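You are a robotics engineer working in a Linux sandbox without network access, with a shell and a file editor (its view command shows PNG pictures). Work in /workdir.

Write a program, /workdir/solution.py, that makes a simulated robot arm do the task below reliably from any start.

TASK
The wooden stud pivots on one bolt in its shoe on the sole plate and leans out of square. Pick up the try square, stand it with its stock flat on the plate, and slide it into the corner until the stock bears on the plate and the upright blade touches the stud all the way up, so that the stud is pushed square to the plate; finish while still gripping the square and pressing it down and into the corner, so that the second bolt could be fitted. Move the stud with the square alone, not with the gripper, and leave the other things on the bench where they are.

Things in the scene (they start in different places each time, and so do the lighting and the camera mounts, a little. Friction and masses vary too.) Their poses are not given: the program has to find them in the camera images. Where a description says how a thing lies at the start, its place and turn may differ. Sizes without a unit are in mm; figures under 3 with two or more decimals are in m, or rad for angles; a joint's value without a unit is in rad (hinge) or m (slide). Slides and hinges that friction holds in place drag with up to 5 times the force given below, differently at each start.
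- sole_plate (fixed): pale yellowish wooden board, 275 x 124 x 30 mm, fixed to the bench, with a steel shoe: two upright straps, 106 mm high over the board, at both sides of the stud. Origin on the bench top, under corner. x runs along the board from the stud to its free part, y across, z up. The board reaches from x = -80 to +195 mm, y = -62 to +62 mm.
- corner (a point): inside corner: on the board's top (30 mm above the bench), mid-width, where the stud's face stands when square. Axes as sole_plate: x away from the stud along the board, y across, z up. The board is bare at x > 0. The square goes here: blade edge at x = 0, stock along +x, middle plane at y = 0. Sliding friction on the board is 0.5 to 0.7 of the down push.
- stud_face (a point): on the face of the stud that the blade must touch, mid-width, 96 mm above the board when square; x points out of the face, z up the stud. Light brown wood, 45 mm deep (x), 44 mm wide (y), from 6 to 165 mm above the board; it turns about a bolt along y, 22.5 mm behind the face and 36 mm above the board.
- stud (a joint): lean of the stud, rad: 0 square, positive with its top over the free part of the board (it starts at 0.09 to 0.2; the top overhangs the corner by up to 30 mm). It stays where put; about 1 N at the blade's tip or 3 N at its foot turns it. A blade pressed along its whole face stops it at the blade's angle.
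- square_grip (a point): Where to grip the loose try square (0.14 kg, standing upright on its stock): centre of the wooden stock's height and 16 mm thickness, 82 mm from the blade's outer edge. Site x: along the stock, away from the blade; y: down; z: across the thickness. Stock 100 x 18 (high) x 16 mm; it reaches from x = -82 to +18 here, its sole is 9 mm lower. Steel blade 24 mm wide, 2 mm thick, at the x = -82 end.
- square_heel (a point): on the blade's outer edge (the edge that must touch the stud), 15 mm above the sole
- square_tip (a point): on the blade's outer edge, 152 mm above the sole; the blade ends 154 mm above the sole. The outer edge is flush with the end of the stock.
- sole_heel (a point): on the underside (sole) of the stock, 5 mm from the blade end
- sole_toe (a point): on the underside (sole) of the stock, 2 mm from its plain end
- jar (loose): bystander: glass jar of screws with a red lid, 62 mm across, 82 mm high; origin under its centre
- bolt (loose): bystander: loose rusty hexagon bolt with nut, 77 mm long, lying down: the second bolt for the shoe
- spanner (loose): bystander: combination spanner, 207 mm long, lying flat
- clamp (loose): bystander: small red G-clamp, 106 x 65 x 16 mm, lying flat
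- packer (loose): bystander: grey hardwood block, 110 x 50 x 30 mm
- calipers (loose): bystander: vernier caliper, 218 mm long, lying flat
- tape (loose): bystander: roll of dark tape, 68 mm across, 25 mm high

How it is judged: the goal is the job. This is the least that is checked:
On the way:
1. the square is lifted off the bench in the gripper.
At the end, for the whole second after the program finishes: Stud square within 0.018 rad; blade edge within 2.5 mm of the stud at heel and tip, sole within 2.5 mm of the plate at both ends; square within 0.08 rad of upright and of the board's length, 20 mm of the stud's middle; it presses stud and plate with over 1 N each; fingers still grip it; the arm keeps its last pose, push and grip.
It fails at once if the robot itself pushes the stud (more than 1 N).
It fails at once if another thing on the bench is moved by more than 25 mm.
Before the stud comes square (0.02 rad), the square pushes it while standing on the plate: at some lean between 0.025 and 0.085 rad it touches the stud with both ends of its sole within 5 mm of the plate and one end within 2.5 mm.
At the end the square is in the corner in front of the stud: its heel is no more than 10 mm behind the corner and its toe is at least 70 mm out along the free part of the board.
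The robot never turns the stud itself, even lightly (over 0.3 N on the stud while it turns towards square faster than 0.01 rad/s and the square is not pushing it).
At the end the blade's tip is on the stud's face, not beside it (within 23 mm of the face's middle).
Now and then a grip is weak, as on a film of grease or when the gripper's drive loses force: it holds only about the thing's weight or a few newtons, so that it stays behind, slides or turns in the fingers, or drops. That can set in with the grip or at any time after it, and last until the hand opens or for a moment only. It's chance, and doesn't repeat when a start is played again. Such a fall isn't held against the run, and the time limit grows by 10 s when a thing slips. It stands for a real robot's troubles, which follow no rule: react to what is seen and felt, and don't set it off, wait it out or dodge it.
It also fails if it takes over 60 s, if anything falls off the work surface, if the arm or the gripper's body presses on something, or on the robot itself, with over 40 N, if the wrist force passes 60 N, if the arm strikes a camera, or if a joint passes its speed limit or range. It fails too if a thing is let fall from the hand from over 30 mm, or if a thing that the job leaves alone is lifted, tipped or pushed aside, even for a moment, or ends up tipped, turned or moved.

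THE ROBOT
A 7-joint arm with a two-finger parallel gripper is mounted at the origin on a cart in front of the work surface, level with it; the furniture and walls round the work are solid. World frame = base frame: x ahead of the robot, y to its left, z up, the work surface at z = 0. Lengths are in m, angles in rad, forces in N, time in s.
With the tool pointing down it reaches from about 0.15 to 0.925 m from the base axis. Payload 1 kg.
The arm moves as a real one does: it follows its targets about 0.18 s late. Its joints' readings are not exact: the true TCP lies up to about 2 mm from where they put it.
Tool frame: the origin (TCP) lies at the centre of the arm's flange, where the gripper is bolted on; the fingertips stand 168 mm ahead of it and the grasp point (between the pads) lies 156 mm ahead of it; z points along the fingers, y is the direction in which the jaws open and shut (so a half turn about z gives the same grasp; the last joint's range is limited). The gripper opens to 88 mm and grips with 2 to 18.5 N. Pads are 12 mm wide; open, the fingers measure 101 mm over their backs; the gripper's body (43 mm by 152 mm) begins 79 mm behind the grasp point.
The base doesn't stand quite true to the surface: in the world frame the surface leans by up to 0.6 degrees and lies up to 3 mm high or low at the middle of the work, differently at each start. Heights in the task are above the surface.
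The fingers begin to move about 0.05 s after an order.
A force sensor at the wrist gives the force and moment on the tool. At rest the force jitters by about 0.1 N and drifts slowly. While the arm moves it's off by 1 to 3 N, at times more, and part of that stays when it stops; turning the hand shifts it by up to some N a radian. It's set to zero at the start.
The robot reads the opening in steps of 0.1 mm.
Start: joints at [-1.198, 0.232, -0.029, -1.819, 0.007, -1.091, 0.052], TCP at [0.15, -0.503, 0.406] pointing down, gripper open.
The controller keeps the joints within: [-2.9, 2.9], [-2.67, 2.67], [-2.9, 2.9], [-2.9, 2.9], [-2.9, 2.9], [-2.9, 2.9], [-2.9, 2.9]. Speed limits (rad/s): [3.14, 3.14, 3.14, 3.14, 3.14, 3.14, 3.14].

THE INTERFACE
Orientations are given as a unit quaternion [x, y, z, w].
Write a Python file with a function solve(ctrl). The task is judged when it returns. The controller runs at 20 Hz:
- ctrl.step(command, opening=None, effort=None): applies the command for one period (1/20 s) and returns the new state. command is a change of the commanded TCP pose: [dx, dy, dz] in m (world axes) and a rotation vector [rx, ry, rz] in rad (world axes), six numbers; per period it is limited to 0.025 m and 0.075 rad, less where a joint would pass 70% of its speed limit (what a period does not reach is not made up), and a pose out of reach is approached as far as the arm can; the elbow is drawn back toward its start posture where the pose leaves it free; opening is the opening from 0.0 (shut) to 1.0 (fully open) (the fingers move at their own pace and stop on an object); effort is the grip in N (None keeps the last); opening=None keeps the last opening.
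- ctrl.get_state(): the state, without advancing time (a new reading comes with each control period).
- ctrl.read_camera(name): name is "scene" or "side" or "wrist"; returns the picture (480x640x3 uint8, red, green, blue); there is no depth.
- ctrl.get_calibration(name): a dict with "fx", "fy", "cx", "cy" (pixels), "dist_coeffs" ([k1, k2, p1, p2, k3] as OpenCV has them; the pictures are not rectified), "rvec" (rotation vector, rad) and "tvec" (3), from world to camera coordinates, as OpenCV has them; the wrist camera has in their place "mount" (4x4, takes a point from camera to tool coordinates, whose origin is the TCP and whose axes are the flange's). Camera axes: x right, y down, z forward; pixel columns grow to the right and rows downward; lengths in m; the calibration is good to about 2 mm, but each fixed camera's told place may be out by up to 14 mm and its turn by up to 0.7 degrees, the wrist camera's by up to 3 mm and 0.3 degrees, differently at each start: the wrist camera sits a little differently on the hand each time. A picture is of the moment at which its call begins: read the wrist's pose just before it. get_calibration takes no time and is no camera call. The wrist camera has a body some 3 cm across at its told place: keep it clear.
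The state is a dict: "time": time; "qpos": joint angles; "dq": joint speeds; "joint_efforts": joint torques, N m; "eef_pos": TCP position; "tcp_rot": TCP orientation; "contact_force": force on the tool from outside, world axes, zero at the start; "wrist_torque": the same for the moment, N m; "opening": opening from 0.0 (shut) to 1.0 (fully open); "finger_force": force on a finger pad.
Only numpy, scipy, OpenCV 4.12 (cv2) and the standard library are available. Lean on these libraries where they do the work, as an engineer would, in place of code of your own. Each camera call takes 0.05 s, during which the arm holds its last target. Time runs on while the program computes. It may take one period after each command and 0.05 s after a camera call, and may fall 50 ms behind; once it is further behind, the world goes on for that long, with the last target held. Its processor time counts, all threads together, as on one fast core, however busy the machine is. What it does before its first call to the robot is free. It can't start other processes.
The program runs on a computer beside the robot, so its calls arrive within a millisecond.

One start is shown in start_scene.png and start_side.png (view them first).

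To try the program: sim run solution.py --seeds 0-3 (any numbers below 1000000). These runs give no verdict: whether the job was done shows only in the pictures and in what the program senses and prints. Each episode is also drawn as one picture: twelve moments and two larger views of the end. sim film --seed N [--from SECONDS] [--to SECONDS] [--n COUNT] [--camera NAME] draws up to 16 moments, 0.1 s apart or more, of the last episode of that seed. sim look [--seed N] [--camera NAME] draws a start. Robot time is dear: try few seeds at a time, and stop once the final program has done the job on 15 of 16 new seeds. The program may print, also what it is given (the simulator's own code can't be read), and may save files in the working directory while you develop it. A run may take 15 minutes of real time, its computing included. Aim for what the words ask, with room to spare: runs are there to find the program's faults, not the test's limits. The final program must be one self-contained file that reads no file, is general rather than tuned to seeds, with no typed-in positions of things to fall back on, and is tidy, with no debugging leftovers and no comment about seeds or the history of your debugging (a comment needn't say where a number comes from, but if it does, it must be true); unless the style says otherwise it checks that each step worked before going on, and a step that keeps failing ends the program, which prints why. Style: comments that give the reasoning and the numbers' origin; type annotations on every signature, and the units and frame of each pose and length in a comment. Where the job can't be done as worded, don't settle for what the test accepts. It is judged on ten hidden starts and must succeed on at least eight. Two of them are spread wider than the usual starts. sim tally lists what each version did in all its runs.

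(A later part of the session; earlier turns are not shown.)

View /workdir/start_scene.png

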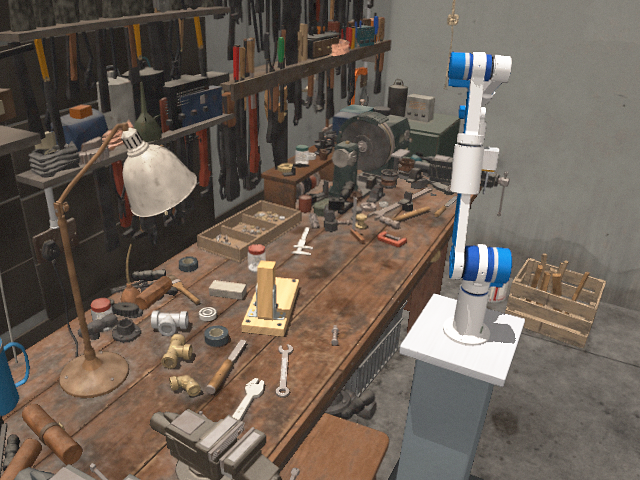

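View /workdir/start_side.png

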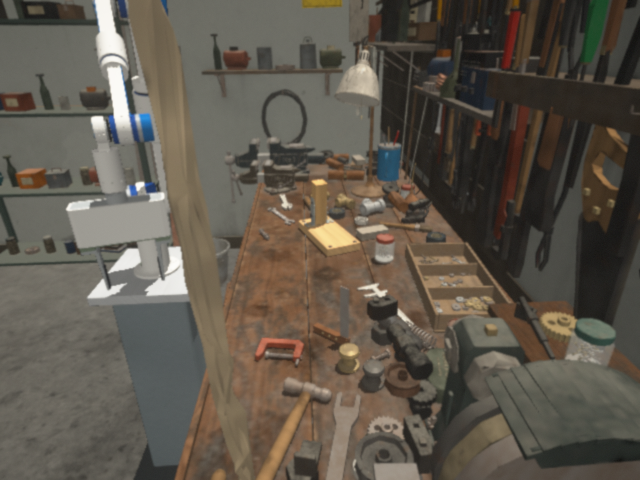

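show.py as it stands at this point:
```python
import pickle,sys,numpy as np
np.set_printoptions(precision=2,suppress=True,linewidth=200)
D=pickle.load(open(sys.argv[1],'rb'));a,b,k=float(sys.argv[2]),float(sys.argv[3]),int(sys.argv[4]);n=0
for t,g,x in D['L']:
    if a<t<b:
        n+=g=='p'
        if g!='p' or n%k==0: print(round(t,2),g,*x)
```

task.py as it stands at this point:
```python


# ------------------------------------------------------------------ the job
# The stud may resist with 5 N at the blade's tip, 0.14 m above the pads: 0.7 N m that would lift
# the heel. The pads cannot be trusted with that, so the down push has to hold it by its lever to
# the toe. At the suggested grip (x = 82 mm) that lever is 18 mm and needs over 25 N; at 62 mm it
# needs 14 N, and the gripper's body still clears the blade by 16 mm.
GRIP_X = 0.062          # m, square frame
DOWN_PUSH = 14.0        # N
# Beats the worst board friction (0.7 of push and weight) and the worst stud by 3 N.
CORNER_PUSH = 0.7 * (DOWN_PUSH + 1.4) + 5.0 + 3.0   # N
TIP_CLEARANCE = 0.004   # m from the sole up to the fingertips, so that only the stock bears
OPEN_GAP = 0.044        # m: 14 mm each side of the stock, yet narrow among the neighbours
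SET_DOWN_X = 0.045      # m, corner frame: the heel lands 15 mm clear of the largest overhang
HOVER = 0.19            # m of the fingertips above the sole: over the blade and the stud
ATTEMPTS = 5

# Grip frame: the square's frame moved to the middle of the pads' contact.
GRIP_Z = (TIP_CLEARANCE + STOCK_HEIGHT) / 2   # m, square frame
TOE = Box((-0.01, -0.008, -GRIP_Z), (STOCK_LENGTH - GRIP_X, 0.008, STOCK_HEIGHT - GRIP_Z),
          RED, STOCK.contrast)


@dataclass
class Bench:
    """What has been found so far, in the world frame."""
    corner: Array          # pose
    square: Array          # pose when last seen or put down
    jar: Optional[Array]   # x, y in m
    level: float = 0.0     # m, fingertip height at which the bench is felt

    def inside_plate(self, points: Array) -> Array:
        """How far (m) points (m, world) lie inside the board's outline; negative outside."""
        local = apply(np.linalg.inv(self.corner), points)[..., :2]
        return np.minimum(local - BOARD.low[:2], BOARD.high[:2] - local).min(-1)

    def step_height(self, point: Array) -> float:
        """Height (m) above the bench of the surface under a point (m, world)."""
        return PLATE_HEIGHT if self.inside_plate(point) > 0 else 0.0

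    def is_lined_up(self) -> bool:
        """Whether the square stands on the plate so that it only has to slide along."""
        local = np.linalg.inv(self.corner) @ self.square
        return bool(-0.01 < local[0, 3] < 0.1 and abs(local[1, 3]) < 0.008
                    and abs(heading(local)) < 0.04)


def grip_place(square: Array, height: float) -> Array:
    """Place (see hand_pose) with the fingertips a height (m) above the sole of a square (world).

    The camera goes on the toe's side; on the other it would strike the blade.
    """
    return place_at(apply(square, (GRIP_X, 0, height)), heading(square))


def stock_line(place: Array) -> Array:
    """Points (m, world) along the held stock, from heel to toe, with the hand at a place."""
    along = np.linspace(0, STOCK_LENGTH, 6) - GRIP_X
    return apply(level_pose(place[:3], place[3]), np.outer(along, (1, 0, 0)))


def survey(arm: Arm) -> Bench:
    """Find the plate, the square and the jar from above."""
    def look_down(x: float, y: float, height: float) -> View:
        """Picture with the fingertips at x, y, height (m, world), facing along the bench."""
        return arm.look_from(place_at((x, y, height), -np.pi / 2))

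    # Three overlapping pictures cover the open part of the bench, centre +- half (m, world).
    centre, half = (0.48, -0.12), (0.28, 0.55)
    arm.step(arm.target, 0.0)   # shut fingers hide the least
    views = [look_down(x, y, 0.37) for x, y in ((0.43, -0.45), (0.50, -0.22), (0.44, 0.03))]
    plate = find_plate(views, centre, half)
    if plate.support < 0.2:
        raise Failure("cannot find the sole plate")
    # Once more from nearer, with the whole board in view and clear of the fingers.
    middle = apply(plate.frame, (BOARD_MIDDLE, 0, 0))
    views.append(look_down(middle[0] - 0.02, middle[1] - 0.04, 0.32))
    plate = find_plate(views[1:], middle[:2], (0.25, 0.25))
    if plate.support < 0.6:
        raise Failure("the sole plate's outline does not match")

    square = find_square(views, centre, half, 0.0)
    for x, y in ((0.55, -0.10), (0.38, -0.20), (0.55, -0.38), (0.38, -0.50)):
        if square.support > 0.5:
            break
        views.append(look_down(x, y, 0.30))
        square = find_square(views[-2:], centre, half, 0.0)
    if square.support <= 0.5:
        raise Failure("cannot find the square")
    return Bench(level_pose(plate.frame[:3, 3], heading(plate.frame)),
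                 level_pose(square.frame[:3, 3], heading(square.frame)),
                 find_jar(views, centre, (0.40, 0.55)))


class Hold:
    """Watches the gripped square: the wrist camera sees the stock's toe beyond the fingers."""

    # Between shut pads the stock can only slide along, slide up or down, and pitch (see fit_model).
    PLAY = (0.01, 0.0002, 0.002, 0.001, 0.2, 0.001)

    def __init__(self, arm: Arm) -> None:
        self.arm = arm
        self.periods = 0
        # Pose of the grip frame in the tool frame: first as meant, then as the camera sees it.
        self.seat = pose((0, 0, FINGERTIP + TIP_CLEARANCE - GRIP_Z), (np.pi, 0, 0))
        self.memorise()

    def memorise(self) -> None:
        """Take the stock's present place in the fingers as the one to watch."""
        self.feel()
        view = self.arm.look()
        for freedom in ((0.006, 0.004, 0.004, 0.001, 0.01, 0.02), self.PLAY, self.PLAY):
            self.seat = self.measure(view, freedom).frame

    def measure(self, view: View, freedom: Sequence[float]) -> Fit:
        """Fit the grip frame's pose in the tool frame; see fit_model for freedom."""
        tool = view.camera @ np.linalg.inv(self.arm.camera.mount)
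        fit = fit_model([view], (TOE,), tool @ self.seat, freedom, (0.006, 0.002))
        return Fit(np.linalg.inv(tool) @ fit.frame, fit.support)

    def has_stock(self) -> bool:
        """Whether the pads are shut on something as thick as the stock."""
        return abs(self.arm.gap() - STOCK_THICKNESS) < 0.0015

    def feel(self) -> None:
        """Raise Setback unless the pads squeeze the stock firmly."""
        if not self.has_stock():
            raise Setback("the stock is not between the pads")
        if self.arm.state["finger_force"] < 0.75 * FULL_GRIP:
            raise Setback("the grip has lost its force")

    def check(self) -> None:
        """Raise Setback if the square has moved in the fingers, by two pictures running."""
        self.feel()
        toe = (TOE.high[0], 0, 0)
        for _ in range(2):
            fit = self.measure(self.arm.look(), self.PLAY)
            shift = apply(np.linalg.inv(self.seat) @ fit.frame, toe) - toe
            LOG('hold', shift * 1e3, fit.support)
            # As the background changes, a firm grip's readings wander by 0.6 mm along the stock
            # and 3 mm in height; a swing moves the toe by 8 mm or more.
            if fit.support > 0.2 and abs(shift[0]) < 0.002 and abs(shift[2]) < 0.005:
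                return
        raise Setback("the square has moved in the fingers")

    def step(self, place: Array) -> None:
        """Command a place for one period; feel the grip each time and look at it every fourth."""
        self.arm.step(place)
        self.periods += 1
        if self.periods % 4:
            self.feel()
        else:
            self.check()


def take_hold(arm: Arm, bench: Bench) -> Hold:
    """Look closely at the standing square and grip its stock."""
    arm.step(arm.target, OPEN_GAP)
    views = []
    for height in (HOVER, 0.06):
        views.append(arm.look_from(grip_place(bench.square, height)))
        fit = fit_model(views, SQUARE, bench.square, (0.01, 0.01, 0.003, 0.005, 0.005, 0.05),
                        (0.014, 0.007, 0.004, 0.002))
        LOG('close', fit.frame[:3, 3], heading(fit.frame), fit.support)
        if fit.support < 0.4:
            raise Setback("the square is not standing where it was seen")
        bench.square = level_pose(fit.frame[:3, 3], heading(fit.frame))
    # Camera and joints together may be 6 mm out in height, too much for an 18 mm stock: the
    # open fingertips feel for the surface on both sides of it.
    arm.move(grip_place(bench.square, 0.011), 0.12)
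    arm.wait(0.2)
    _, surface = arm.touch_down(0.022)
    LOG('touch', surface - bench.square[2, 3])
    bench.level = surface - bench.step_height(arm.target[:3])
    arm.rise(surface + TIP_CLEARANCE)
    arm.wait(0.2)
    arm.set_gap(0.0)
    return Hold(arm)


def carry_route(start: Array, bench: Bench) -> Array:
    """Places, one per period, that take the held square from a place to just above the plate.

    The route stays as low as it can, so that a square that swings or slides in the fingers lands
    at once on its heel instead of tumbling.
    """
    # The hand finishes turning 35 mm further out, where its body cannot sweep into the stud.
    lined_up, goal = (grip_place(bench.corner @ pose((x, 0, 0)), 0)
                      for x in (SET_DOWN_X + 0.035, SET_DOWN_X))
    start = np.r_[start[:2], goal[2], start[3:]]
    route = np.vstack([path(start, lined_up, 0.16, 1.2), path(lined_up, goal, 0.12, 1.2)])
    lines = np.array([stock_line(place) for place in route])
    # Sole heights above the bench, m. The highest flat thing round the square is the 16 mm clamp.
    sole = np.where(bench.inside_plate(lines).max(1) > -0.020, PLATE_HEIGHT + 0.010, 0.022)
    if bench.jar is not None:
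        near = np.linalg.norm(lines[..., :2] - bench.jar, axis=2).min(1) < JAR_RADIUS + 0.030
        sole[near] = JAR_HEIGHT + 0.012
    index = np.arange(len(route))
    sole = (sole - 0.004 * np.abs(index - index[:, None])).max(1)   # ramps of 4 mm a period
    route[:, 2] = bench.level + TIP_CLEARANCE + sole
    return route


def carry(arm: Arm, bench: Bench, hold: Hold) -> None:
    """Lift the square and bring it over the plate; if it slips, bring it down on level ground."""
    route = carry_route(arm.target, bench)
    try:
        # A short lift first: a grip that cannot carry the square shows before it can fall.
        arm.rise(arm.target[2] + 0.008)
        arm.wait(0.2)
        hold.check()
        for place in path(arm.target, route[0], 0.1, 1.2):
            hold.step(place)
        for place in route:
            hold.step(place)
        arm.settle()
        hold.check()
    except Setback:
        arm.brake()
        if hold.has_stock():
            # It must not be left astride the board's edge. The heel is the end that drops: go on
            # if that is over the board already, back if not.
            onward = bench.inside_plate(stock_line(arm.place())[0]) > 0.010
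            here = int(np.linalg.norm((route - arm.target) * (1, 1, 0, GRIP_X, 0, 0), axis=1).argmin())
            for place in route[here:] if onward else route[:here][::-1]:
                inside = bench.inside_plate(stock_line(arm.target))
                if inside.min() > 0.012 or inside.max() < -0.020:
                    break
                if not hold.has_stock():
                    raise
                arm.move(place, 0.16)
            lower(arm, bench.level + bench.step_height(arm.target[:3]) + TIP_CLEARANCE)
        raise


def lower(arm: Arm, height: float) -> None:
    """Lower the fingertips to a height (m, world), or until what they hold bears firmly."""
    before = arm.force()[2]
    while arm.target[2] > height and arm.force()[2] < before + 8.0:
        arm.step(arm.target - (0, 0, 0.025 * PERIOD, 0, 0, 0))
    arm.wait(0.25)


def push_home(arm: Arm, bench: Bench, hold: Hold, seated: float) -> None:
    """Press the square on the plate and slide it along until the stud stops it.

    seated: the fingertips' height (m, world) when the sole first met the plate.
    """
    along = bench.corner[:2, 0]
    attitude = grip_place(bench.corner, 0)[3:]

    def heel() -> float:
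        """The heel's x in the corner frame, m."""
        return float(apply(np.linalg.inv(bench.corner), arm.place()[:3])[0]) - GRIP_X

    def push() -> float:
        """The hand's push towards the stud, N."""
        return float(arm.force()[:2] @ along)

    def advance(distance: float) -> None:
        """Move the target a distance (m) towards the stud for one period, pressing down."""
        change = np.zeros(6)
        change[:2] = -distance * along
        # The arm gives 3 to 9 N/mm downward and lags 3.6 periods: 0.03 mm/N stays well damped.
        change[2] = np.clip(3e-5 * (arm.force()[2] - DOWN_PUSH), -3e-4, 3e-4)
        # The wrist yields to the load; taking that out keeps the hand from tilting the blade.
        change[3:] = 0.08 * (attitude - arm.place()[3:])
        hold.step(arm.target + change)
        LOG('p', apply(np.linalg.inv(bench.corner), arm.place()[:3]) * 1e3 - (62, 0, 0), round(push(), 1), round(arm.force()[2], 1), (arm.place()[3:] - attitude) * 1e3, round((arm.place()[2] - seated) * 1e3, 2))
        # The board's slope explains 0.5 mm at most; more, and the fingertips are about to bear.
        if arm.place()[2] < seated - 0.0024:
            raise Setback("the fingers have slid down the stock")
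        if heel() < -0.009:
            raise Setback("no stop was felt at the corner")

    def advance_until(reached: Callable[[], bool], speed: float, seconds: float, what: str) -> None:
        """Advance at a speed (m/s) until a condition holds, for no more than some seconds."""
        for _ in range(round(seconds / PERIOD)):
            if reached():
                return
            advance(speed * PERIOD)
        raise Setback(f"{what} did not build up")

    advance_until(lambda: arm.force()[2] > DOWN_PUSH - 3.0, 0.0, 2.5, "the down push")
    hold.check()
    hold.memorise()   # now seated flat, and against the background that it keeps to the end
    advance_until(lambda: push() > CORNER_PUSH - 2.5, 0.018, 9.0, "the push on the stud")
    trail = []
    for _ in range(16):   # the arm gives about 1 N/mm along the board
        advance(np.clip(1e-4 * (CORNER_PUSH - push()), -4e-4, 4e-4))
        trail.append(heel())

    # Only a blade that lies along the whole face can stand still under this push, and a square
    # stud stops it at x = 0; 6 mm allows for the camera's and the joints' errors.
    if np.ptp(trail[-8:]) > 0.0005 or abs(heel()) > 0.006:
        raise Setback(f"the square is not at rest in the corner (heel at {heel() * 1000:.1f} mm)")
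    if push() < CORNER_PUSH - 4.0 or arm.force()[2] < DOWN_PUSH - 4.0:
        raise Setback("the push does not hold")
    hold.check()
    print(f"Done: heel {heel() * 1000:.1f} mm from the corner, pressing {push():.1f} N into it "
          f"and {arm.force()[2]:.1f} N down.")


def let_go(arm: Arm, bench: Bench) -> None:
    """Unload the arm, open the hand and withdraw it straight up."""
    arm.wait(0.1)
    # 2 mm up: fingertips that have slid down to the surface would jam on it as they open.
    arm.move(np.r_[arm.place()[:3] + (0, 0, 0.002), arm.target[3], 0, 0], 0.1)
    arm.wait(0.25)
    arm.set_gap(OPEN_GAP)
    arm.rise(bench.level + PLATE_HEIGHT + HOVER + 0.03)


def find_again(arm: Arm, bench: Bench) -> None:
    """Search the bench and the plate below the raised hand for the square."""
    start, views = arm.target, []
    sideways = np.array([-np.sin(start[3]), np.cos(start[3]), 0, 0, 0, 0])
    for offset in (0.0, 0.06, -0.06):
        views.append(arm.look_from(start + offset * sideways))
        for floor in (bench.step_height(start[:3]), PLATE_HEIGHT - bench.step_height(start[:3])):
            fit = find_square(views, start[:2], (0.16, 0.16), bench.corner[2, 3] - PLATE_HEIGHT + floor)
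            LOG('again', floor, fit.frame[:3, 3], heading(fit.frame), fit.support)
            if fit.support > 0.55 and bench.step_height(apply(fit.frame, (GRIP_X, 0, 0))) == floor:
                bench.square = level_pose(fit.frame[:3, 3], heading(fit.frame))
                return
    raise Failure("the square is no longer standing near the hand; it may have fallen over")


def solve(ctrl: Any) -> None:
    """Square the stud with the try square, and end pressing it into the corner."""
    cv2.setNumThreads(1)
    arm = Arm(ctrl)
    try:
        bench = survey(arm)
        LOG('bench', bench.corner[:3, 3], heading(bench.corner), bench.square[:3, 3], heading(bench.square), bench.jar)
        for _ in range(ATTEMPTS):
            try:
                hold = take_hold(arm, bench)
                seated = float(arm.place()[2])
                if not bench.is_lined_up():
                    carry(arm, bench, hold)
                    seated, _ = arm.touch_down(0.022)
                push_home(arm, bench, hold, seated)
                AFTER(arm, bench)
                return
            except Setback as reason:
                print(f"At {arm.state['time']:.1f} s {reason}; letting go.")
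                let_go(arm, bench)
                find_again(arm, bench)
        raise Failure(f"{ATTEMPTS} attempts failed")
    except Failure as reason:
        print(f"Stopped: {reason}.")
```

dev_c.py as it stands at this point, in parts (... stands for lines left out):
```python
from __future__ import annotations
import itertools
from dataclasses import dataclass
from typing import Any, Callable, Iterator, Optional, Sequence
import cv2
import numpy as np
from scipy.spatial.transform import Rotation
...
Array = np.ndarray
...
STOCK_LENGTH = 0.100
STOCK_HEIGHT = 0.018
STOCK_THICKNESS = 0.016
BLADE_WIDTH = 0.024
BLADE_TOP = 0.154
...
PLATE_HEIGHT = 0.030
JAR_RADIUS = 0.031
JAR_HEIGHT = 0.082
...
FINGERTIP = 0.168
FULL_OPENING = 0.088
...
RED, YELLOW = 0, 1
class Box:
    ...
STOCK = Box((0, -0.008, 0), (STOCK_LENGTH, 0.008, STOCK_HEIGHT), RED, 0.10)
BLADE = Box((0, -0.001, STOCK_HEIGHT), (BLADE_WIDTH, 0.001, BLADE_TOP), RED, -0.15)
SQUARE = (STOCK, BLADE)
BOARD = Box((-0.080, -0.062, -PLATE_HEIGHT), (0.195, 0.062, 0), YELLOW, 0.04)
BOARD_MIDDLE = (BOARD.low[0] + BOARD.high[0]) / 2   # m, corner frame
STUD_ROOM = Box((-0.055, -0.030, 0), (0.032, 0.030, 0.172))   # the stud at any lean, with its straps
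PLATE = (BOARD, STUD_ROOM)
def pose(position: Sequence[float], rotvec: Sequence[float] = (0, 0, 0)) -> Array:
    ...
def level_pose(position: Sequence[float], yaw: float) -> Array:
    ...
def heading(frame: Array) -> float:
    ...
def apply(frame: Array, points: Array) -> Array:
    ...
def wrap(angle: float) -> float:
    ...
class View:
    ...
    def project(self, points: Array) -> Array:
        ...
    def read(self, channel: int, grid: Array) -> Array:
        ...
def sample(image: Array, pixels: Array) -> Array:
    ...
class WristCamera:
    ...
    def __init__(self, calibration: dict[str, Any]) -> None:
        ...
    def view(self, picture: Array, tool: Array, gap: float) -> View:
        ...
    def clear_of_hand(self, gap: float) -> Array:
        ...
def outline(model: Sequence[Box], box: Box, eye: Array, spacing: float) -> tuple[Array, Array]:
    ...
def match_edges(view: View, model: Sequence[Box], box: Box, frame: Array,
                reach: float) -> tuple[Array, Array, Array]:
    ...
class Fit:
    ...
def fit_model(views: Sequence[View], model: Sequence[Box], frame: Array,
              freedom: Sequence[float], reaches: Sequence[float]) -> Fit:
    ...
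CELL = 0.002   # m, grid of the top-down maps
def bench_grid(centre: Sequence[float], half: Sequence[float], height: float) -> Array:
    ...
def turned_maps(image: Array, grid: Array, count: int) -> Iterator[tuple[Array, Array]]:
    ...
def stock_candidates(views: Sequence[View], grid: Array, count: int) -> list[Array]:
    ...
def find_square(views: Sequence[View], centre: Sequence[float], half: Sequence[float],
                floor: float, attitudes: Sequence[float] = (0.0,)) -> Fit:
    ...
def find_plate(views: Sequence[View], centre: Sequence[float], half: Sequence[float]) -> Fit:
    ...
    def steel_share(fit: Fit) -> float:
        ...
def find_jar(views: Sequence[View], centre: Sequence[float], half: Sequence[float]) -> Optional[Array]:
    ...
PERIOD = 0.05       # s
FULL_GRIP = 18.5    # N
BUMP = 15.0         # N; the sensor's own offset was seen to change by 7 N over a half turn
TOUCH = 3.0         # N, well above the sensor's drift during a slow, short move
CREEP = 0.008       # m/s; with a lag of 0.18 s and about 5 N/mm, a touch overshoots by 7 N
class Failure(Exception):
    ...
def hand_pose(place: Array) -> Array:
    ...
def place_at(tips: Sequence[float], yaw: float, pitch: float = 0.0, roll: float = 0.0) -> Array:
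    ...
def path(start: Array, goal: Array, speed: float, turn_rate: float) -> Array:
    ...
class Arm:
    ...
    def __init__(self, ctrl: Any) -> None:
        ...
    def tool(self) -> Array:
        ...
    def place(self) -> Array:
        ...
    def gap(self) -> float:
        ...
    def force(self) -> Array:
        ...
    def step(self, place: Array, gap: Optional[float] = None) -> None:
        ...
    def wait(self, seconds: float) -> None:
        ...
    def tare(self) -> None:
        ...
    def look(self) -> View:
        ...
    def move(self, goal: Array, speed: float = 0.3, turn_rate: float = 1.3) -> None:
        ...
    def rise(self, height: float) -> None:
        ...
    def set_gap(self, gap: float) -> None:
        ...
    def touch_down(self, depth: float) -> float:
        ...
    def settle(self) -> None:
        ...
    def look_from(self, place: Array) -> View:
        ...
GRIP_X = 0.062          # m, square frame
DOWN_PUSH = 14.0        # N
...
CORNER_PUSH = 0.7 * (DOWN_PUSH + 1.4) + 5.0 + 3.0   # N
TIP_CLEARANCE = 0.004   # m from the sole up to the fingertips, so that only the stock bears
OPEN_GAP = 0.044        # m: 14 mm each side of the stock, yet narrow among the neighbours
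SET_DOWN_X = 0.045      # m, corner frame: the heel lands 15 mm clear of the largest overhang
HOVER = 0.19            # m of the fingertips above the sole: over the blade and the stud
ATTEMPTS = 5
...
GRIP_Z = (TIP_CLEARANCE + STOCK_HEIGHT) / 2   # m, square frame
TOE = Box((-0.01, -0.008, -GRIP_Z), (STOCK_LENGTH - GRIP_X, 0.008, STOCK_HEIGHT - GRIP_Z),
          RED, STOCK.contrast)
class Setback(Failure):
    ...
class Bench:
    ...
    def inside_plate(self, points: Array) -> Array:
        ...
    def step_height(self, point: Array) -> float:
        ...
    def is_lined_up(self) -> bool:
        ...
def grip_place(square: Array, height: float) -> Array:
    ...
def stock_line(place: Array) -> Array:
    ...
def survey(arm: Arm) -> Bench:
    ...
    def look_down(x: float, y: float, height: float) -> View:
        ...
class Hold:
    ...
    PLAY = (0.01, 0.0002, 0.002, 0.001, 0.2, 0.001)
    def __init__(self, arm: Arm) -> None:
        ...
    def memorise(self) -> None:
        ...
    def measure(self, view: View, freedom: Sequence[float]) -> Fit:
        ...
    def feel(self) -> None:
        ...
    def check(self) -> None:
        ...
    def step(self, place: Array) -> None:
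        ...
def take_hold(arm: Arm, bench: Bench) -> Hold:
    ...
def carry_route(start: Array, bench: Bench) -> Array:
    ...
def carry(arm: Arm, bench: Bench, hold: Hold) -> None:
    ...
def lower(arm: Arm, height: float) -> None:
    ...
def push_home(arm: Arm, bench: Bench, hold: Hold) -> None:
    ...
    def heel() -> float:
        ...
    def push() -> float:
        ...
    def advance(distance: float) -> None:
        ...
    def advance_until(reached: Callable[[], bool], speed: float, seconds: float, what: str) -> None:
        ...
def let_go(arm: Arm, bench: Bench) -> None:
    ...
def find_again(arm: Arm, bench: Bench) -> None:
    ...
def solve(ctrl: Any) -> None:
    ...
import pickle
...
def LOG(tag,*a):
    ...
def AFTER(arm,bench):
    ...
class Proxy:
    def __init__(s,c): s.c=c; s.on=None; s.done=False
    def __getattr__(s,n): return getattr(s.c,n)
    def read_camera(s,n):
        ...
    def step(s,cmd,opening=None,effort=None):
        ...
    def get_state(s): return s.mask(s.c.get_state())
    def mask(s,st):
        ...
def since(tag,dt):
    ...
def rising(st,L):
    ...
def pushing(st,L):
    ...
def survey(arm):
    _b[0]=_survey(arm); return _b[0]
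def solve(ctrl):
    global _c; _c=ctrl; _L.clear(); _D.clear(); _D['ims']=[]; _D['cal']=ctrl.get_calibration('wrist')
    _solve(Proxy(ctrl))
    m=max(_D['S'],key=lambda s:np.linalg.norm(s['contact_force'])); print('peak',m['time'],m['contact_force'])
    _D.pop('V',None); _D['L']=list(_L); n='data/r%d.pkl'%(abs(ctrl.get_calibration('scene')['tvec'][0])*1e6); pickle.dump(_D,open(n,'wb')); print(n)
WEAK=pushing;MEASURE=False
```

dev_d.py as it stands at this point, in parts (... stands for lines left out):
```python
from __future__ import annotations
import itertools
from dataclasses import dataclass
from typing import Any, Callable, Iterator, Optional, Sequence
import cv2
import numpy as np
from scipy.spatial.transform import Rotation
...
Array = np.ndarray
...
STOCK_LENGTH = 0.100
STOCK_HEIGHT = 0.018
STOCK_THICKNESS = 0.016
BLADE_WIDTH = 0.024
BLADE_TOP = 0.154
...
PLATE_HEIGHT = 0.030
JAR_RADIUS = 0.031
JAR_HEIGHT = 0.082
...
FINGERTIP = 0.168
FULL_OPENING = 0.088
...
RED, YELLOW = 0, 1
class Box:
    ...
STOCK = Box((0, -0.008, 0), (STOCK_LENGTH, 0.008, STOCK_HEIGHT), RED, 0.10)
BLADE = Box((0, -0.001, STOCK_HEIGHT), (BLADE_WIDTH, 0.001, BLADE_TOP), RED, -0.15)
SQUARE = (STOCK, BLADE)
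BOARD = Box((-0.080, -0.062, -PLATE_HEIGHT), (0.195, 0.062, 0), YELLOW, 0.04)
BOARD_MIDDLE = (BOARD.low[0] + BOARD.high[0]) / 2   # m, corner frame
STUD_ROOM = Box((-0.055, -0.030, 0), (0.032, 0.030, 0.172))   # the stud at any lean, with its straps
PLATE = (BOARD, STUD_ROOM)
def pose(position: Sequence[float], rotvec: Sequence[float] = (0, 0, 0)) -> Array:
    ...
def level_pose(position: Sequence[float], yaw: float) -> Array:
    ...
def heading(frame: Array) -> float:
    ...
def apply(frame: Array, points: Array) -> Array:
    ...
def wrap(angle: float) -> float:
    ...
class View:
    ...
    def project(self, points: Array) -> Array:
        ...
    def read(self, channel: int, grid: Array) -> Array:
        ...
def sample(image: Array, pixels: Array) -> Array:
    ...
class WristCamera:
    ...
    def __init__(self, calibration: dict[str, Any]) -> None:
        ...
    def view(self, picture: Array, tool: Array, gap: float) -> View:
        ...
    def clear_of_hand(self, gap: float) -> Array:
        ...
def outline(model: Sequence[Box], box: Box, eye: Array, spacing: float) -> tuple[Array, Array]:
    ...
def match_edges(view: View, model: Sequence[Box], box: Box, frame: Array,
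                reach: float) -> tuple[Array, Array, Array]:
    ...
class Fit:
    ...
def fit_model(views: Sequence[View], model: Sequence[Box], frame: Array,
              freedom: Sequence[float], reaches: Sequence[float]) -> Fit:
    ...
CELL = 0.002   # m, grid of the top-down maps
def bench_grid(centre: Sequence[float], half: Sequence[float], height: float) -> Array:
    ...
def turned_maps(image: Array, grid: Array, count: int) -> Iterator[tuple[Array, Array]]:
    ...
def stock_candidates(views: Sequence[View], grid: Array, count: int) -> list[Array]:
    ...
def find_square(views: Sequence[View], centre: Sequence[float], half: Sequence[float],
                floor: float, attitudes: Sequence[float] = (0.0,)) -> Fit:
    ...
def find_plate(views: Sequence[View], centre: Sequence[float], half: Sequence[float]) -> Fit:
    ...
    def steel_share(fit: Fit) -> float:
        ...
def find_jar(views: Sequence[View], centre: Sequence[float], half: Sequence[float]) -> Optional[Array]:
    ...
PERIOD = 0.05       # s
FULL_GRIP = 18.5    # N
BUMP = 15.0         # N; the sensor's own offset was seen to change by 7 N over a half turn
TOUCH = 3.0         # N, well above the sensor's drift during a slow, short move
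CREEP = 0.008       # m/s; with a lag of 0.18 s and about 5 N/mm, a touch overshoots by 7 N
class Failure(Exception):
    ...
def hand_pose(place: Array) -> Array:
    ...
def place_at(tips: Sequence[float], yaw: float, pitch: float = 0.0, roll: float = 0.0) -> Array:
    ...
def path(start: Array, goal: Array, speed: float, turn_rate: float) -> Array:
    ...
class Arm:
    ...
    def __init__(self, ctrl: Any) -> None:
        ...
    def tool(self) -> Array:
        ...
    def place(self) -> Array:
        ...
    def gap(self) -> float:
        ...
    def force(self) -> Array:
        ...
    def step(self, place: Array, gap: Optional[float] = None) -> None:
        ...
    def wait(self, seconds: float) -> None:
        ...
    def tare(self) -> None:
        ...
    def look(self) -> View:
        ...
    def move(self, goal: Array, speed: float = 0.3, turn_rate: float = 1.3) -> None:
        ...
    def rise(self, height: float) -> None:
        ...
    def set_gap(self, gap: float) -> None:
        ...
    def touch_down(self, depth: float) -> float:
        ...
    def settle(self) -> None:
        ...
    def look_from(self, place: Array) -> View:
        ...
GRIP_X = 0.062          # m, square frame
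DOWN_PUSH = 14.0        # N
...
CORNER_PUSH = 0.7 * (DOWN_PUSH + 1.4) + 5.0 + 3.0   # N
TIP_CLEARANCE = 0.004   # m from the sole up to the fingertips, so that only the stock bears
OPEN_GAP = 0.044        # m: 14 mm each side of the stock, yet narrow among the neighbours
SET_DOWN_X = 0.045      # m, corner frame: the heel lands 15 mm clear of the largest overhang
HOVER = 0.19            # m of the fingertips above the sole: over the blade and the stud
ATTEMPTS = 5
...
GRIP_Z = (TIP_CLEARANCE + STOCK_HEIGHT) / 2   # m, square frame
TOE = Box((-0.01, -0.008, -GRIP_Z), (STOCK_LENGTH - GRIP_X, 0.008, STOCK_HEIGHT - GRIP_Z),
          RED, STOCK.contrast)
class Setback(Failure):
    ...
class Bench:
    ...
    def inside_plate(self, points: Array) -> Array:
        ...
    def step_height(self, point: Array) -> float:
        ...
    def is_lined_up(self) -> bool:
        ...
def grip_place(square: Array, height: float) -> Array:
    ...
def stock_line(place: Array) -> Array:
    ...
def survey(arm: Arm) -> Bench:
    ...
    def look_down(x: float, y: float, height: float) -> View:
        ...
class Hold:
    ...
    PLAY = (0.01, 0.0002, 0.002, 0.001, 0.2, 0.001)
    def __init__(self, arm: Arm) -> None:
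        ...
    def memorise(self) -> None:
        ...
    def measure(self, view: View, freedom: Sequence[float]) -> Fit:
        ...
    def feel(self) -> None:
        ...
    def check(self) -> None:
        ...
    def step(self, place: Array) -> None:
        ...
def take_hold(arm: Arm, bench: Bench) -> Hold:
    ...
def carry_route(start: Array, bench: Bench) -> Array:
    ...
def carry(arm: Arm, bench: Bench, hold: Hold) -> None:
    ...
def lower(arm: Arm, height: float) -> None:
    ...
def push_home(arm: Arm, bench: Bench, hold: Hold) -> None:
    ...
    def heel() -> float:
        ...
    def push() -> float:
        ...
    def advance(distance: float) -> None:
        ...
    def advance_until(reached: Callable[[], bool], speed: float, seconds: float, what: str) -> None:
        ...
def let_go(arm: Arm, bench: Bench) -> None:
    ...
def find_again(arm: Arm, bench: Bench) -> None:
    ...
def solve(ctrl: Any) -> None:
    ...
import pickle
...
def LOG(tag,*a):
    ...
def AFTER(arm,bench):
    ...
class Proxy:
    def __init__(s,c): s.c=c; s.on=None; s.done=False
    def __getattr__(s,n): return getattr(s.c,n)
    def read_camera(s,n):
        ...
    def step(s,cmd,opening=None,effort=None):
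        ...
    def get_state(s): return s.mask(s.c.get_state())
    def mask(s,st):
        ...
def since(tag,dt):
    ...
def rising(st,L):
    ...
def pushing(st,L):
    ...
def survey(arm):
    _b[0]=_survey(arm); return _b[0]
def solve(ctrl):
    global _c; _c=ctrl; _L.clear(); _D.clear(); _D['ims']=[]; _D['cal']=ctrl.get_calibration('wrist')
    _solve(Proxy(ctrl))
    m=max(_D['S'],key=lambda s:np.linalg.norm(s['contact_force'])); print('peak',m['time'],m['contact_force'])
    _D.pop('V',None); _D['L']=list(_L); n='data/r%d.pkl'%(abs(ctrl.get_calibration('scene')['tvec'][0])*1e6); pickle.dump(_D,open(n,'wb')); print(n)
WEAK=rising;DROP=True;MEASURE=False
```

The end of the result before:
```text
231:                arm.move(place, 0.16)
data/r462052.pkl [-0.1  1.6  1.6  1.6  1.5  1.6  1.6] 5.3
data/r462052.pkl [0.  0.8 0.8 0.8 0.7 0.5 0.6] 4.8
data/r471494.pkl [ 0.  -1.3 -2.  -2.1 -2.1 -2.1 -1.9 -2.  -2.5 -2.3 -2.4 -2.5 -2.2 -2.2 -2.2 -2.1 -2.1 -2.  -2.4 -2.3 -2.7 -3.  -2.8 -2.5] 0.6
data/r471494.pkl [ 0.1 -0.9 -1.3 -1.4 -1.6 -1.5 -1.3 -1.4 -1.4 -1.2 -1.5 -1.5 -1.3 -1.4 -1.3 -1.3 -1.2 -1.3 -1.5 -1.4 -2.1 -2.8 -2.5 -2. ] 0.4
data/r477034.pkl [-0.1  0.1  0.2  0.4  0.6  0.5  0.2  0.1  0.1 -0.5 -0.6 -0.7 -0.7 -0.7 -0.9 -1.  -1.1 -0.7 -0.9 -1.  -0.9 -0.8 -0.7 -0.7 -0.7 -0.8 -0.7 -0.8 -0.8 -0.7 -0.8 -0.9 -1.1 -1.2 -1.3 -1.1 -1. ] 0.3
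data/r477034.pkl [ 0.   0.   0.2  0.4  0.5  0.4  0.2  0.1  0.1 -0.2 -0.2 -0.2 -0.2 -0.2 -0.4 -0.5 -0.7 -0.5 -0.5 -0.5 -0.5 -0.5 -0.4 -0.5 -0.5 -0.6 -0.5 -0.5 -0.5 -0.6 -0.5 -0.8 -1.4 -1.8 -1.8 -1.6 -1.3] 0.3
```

```bash
cd /workdir; python3 - <<'E'
s=open('task.py').read()
s=s.replace("route[here:] if onward else route[:here][::-1]","route[here::2] if onward else route[here::-2]").replace("inside.max() < -0.020","inside.max() < -0.035")
s=s.replace("OPEN_GAP = 0.044        # m: 14 mm","OPEN_GAP = 0.036        # m: 10 mm")
open('task.py','w').write(s)
E
mk(){ cat vision.py robot.py task.py tail.py > dev_$1.py; echo "$2" >> dev_$1.py; }
mk b "WEAK=lambda st,L: rising(st,L) and _b[0].inside_plate(st['eef_pos'])>-0.05;MEASURE=False"; mk c "WEAK=pushing;MEASURE=False"; mk d "WEAK=rising;DROP=True;MEASURE=False"
(sim run dev_b.py --seeds 17 >b.txt & sim run dev_c.py --seeds 18 >c.txt & sim run dev_d.py --seeds 15-16 > d.txt; wait); cat b.txt c.txt d.txt | grep -v "close\|touch"
```

```text
seed 17: ran (34.97 s, 0.82 s of it while the program computed)
  peaks (forces smoothed over 0.04 s; joint_speed as a share of its limit): {'wrist_N': 24.94, 'joint_speed': 0.24}
  printed:
    6.62 bench [0.553 0.087 0.031] -1.676 [ 0.434 -0.389  0.   ] 2.692 [ 0.674 -0.072]
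    INJECT 15.9667
    At 19.5 s the fingers have slid down the stock; letting go.
    22.27 again 0.03 [0.546 0.042 0.028] -1.674 0.995
    Done: heel -0.5 mm from the corner, pressing 17.5 N into it and 17.2 N down.
    t 33.5667 end (array([-0.519,  4.474,  4.067]), 17.5, np.float64(17.2), array([-3.665, -3.323, -1.083]), np.float64(0.19)) 
     push by heel [(46, 0.2), (46, -0.1), (46, -0.3), (45, 3.2), (40, 4.0), (35, 4.2), (30, 4.6), (24, 4.7), (18, 4.6), (12, 7.2), (7, 7.2), (1, 7.2)]
    hold max [0.357 0.243 4.13 ] min support 0.5826757564101108 last [ 0.333  0.079 -0.233]
    peak 33.5667 [ -1.062 -17.152  17.371]
    data/r510947.pkl
seed 17 drawn, picture: /workdir/pics/film_33_17.png
1 run
seed 18: ran (34.35 s, 0.8 s of it while the program computed)
  peaks (forces smoothed over 0.04 s; joint_speed as a share of its limit): {'wrist_N': 25.33, 'joint_speed': 0.54}
  printed:
    6.3 bench [0.47  0.121 0.032] -1.903 [ 0.454 -0.238  0.002] -0.287 [ 0.724 -0.042]
    INJECT 21.55
    At 21.8 s the square has moved in the fingers; letting go.
    24.55 again 0.03 [0.464 0.11  0.029] -1.902 0.967
    Done: heel -1.3 mm from the corner, pressing 18.2 N into it and 14.6 N down.
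    t 32.95 end (array([-1.253,  1.724,  3.511]), 18.2, np.float64(14.6), array([-3.929, -4.336, -2.452]), np.float64(-0.11)) 
     push by heel [(44, 3.2), (37, 2.8), (31, 3.1), (26, 3.5), (21, 6.1), (16, 6.5), (9, 6.6), (11, -0.2), (11, 0.8), (10, 6.7), (6, 6.7), (0, 7.0)]
    hold max [4.385 0.26  1.136] min support 0.6199347345452559 last [ 0.248  0.068 -0.207]
    peak 32.7 [ -4.776 -16.653  18.163]
    data/r481473.pkl
seed 18 drawn, picture: /workdir/pics/film_30_18.png
1 run
seed 15: ran (38.38 s, 0.78 s of it while the program computed)
  peaks (forces smoothed over 0.04 s; joint_speed as a share of its limit): {'wrist_N': 27.48, 'joint_speed': 0.43}
  printed:
    6.78 bench [0.63  0.185 0.028] -1.934 [ 0.391 -0.403 -0.005] -0.092 [ 0.728 -0.028]
    INJECT 17.375
    At 19.7 s the square has moved in the fingers; letting go.
    22.43 again 0.03 [0.598 0.1   0.025] -1.925 0.835
    Done: heel 2.9 mm from the corner, pressing 17.8 N into it and 15.8 N down.
    t 36.975 end (array([2.943, 8.919, 4.082]), 17.8, np.float64(15.8), array([-2.393, -5.039, -2.053]), np.float64(0.51)) 
     push by heel [(91, 0.1), (91, 0.8), (91, 1.7), (88, 3.9), (81, 4.0), (76, 4.0), (70, 4.1), (63, 4.3), (56, 4.1), (51, 3.8), (44, 4.2), (38, 4.1), (31, 3.8), (25, 4.3), (21, 7.2), (16, 6.7), (9, 6.2), (3, 6.9)]
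    hold max [ 4.254  0.161 10.531] min support 0.5793814765082466 last [ 0.143  0.101 -0.196]
    peak 36.525 [ -9.736 -16.589  20.271]
    data/r458728.pkl
seed 16: ran (37.11 s, 2.71 s of it while the program computed)
  peaks (forces smoothed over 0.04 s; joint_speed as a share of its limit): {'wrist_N': 6.27, 'joint_speed': 0.24}
  printed:
    6.43 bench [0.495 0.187 0.031] -1.689 [ 0.478 -0.237  0.003] -2.01 [ 0.736 -0.018]
    INJECT 15.2833
    At 15.9 s the square has moved in the fingers; letting go.
    18.73 again 0.0 [ 0.482 -0.008 -0.001] -1.796 0.487
    18.91 again 0.03 [ 0.459 -0.132  0.03 ] 1.396 0.378
    19.87 again 0.0 [ 0.482 -0.009  0.002] -1.796 0.604
    At 20.8 s the square is not standing where it was seen; letting go.
    22.84 again 0.0 [ 0.477 -0.033  0.   ] 1.362 0.477
    22.98 again 0.03 [ 0.476 -0.041  0.03 ] 1.381 0.42
    24.01 again 0.0 [ 0.482 -0.008  0.001] -1.795 0.567
    At 25.0 s the square is not standing where it was seen; letting go.
    26.88 again 0.0 [ 0.476 -0.033  0.001] 1.356 0.463
    26.98 again 0.03 [ 0.476 -0.044  0.03 ] 1.37 0.412
    27.9 again 0.0 [ 0.482 -0.008  0.001] -1.795 0.562
    At 28.9 s the square is not standing where it was seen; letting go.
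    30.77 again 0.0 [ 0.476 -0.033  0.   ] 1.357 0.462
    30.93 again 0.03 [ 0.472 -0.057  0.029] 1.35 0.429
    31.87 again 0.0 [ 0.482 -0.008  0.001] -1.796 0.565
    At 32.8 s the square is not standing where it was seen; letting go.
    34.76 again 0.0 [ 0.476 -0.033  0.   ] 1.358 0.466
    34.9 again 0.03 [ 0.476 -0.044  0.03 ] 1.376 0.444
    35.81 again 0.0 [ 0.482 -0.008  0.002] -1.795 0.562
    Stopped: 5 attempts failed.
    peak 12.0833 [-2.781  1.92   6.153]
    data/r466549.pkl
seed 15 drawn, picture: /workdir/pics/film_32_15.png
seed 16 drawn, picture: /workdir/pics/film_32_16.png
2 run
```

```bash
cd /workdir; python3 - <<'E'
import pickle,cv2,numpy as np
D=pickle.load(open('data/r466549.pkl','rb'));I=[i for s,i in D['ims'] if s['time']>18]
cv2.imwrite('m1.png',np.hstack(I[:3])[...,::-1])
E
python3 show.py data/r458728.pkl 33 37 4 | grep -v hold; python3 show.py data/r510947.pkl 15.9 19.6 1
```

View /workdir/m1.png

```text
33.23 p [30.43  8.29  3.84] 3.9 14.3 [-0.01  0.18  0.09] 0.27
33.48 p [26.83  8.31  3.89] 3.8 14.1 [0.12 0.17 0.12] 0.32
33.73 p [23.22  8.35  3.9 ] 4.4 13.9 [-0.    0.19  0.02] 0.33
33.98 p [21.09  8.31  3.91] 7.1 15.4 [-0.43 -1.94 -0.84] 0.35
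34.23 p [18.58  8.54  3.91] 7.0 15.1 [-1.83 -2.32 -0.9 ] 0.34
34.48 p [15.66  8.8   3.97] 6.7 14.7 [-2.42 -2.25 -0.48] 0.4
34.73 p [11.89  8.9   4.02] 6.7 14.0 [-1.58 -1.29 -0.12] 0.45
34.98 p [8.24 8.86 4.01] 6.3 14.2 [-0.91 -0.82 -0.17] 0.44
35.23 p [4.57 8.9  4.06] 6.4 13.7 [-0.45 -0.4  -0.05] 0.49
35.48 p [3.03 8.88 4.03] 9.9 16.4 [-0.96 -3.07 -1.25] 0.46
35.73 p [3.   8.89 4.07] 13.6 18.4 [-2.95 -6.49 -2.98] 0.5
35.98 p [3.   8.93 4.12] 16.5 19.3 [-4.7  -9.04 -3.99] 0.55
36.23 p [2.96 8.89 4.07] 17.6 19.1 [-5.17 -9.7  -4.31] 0.5
36.48 p [2.96 8.91 4.04] 18.5 19.7 [-4.15 -9.43 -4.34] 0.47
36.73 p [2.89 8.88 4.06] 18.6 17.9 [-2.93 -7.54 -3.29] 0.49
36.98 p [2.94 8.92 4.08] 17.8 15.8 [-2.39 -5.04 -2.05] 0.51
15.97 hold [0.01 0.   0.22] 0.9208143367323764
16.22 hold [0.22 0.24 4.13] 0.9723309108189174
16.47 hold [0.17 0.22 3.65] 0.9631445748465401
16.72 hold [0.04 0.17 3.32] 0.9723084767659506
16.97 hold [0.05 0.19 2.99] 0.9684958685012091
17.22 hold [0.05 0.17 2.57] 0.9740738641648066
17.47 hold [0.04 0.2  2.53] 0.9707105727422805
17.87 hold [0.04 0.14 2.1 ] 0.9748135521298363
19.17 p [45.42  0.11  4.48] 0.2 4.6 [ 0.13 -1.81  0.  ] -0.18
19.22 p [45.49  0.27  4.21] 0.0 4.4 [ 0.07 -1.78  0.59] -0.45
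19.27 p [45.42  0.26  3.81] -0.0 4.4 [ 0.15 -1.66  0.62] -0.85
19.37 hold [-0.07  0.2  -0.7 ] 0.9157030859658885
19.37 p [45.4   0.28  3.42] -0.2 4.5 [ 0.19 -1.52  0.74] -1.24
19.42 p [45.41  0.24  2.61] -0.0 4.4 [ 0.21 -1.36  0.42] -2.05
19.47 p [45.41  0.28  2.34] 0.1 4.3 [ 0.13 -1.21  0.47] -2.32
19.52 p [45.42  0.26  2.05] -0.0 4.3 [ 0.03 -1.1   0.33] -2.61
```

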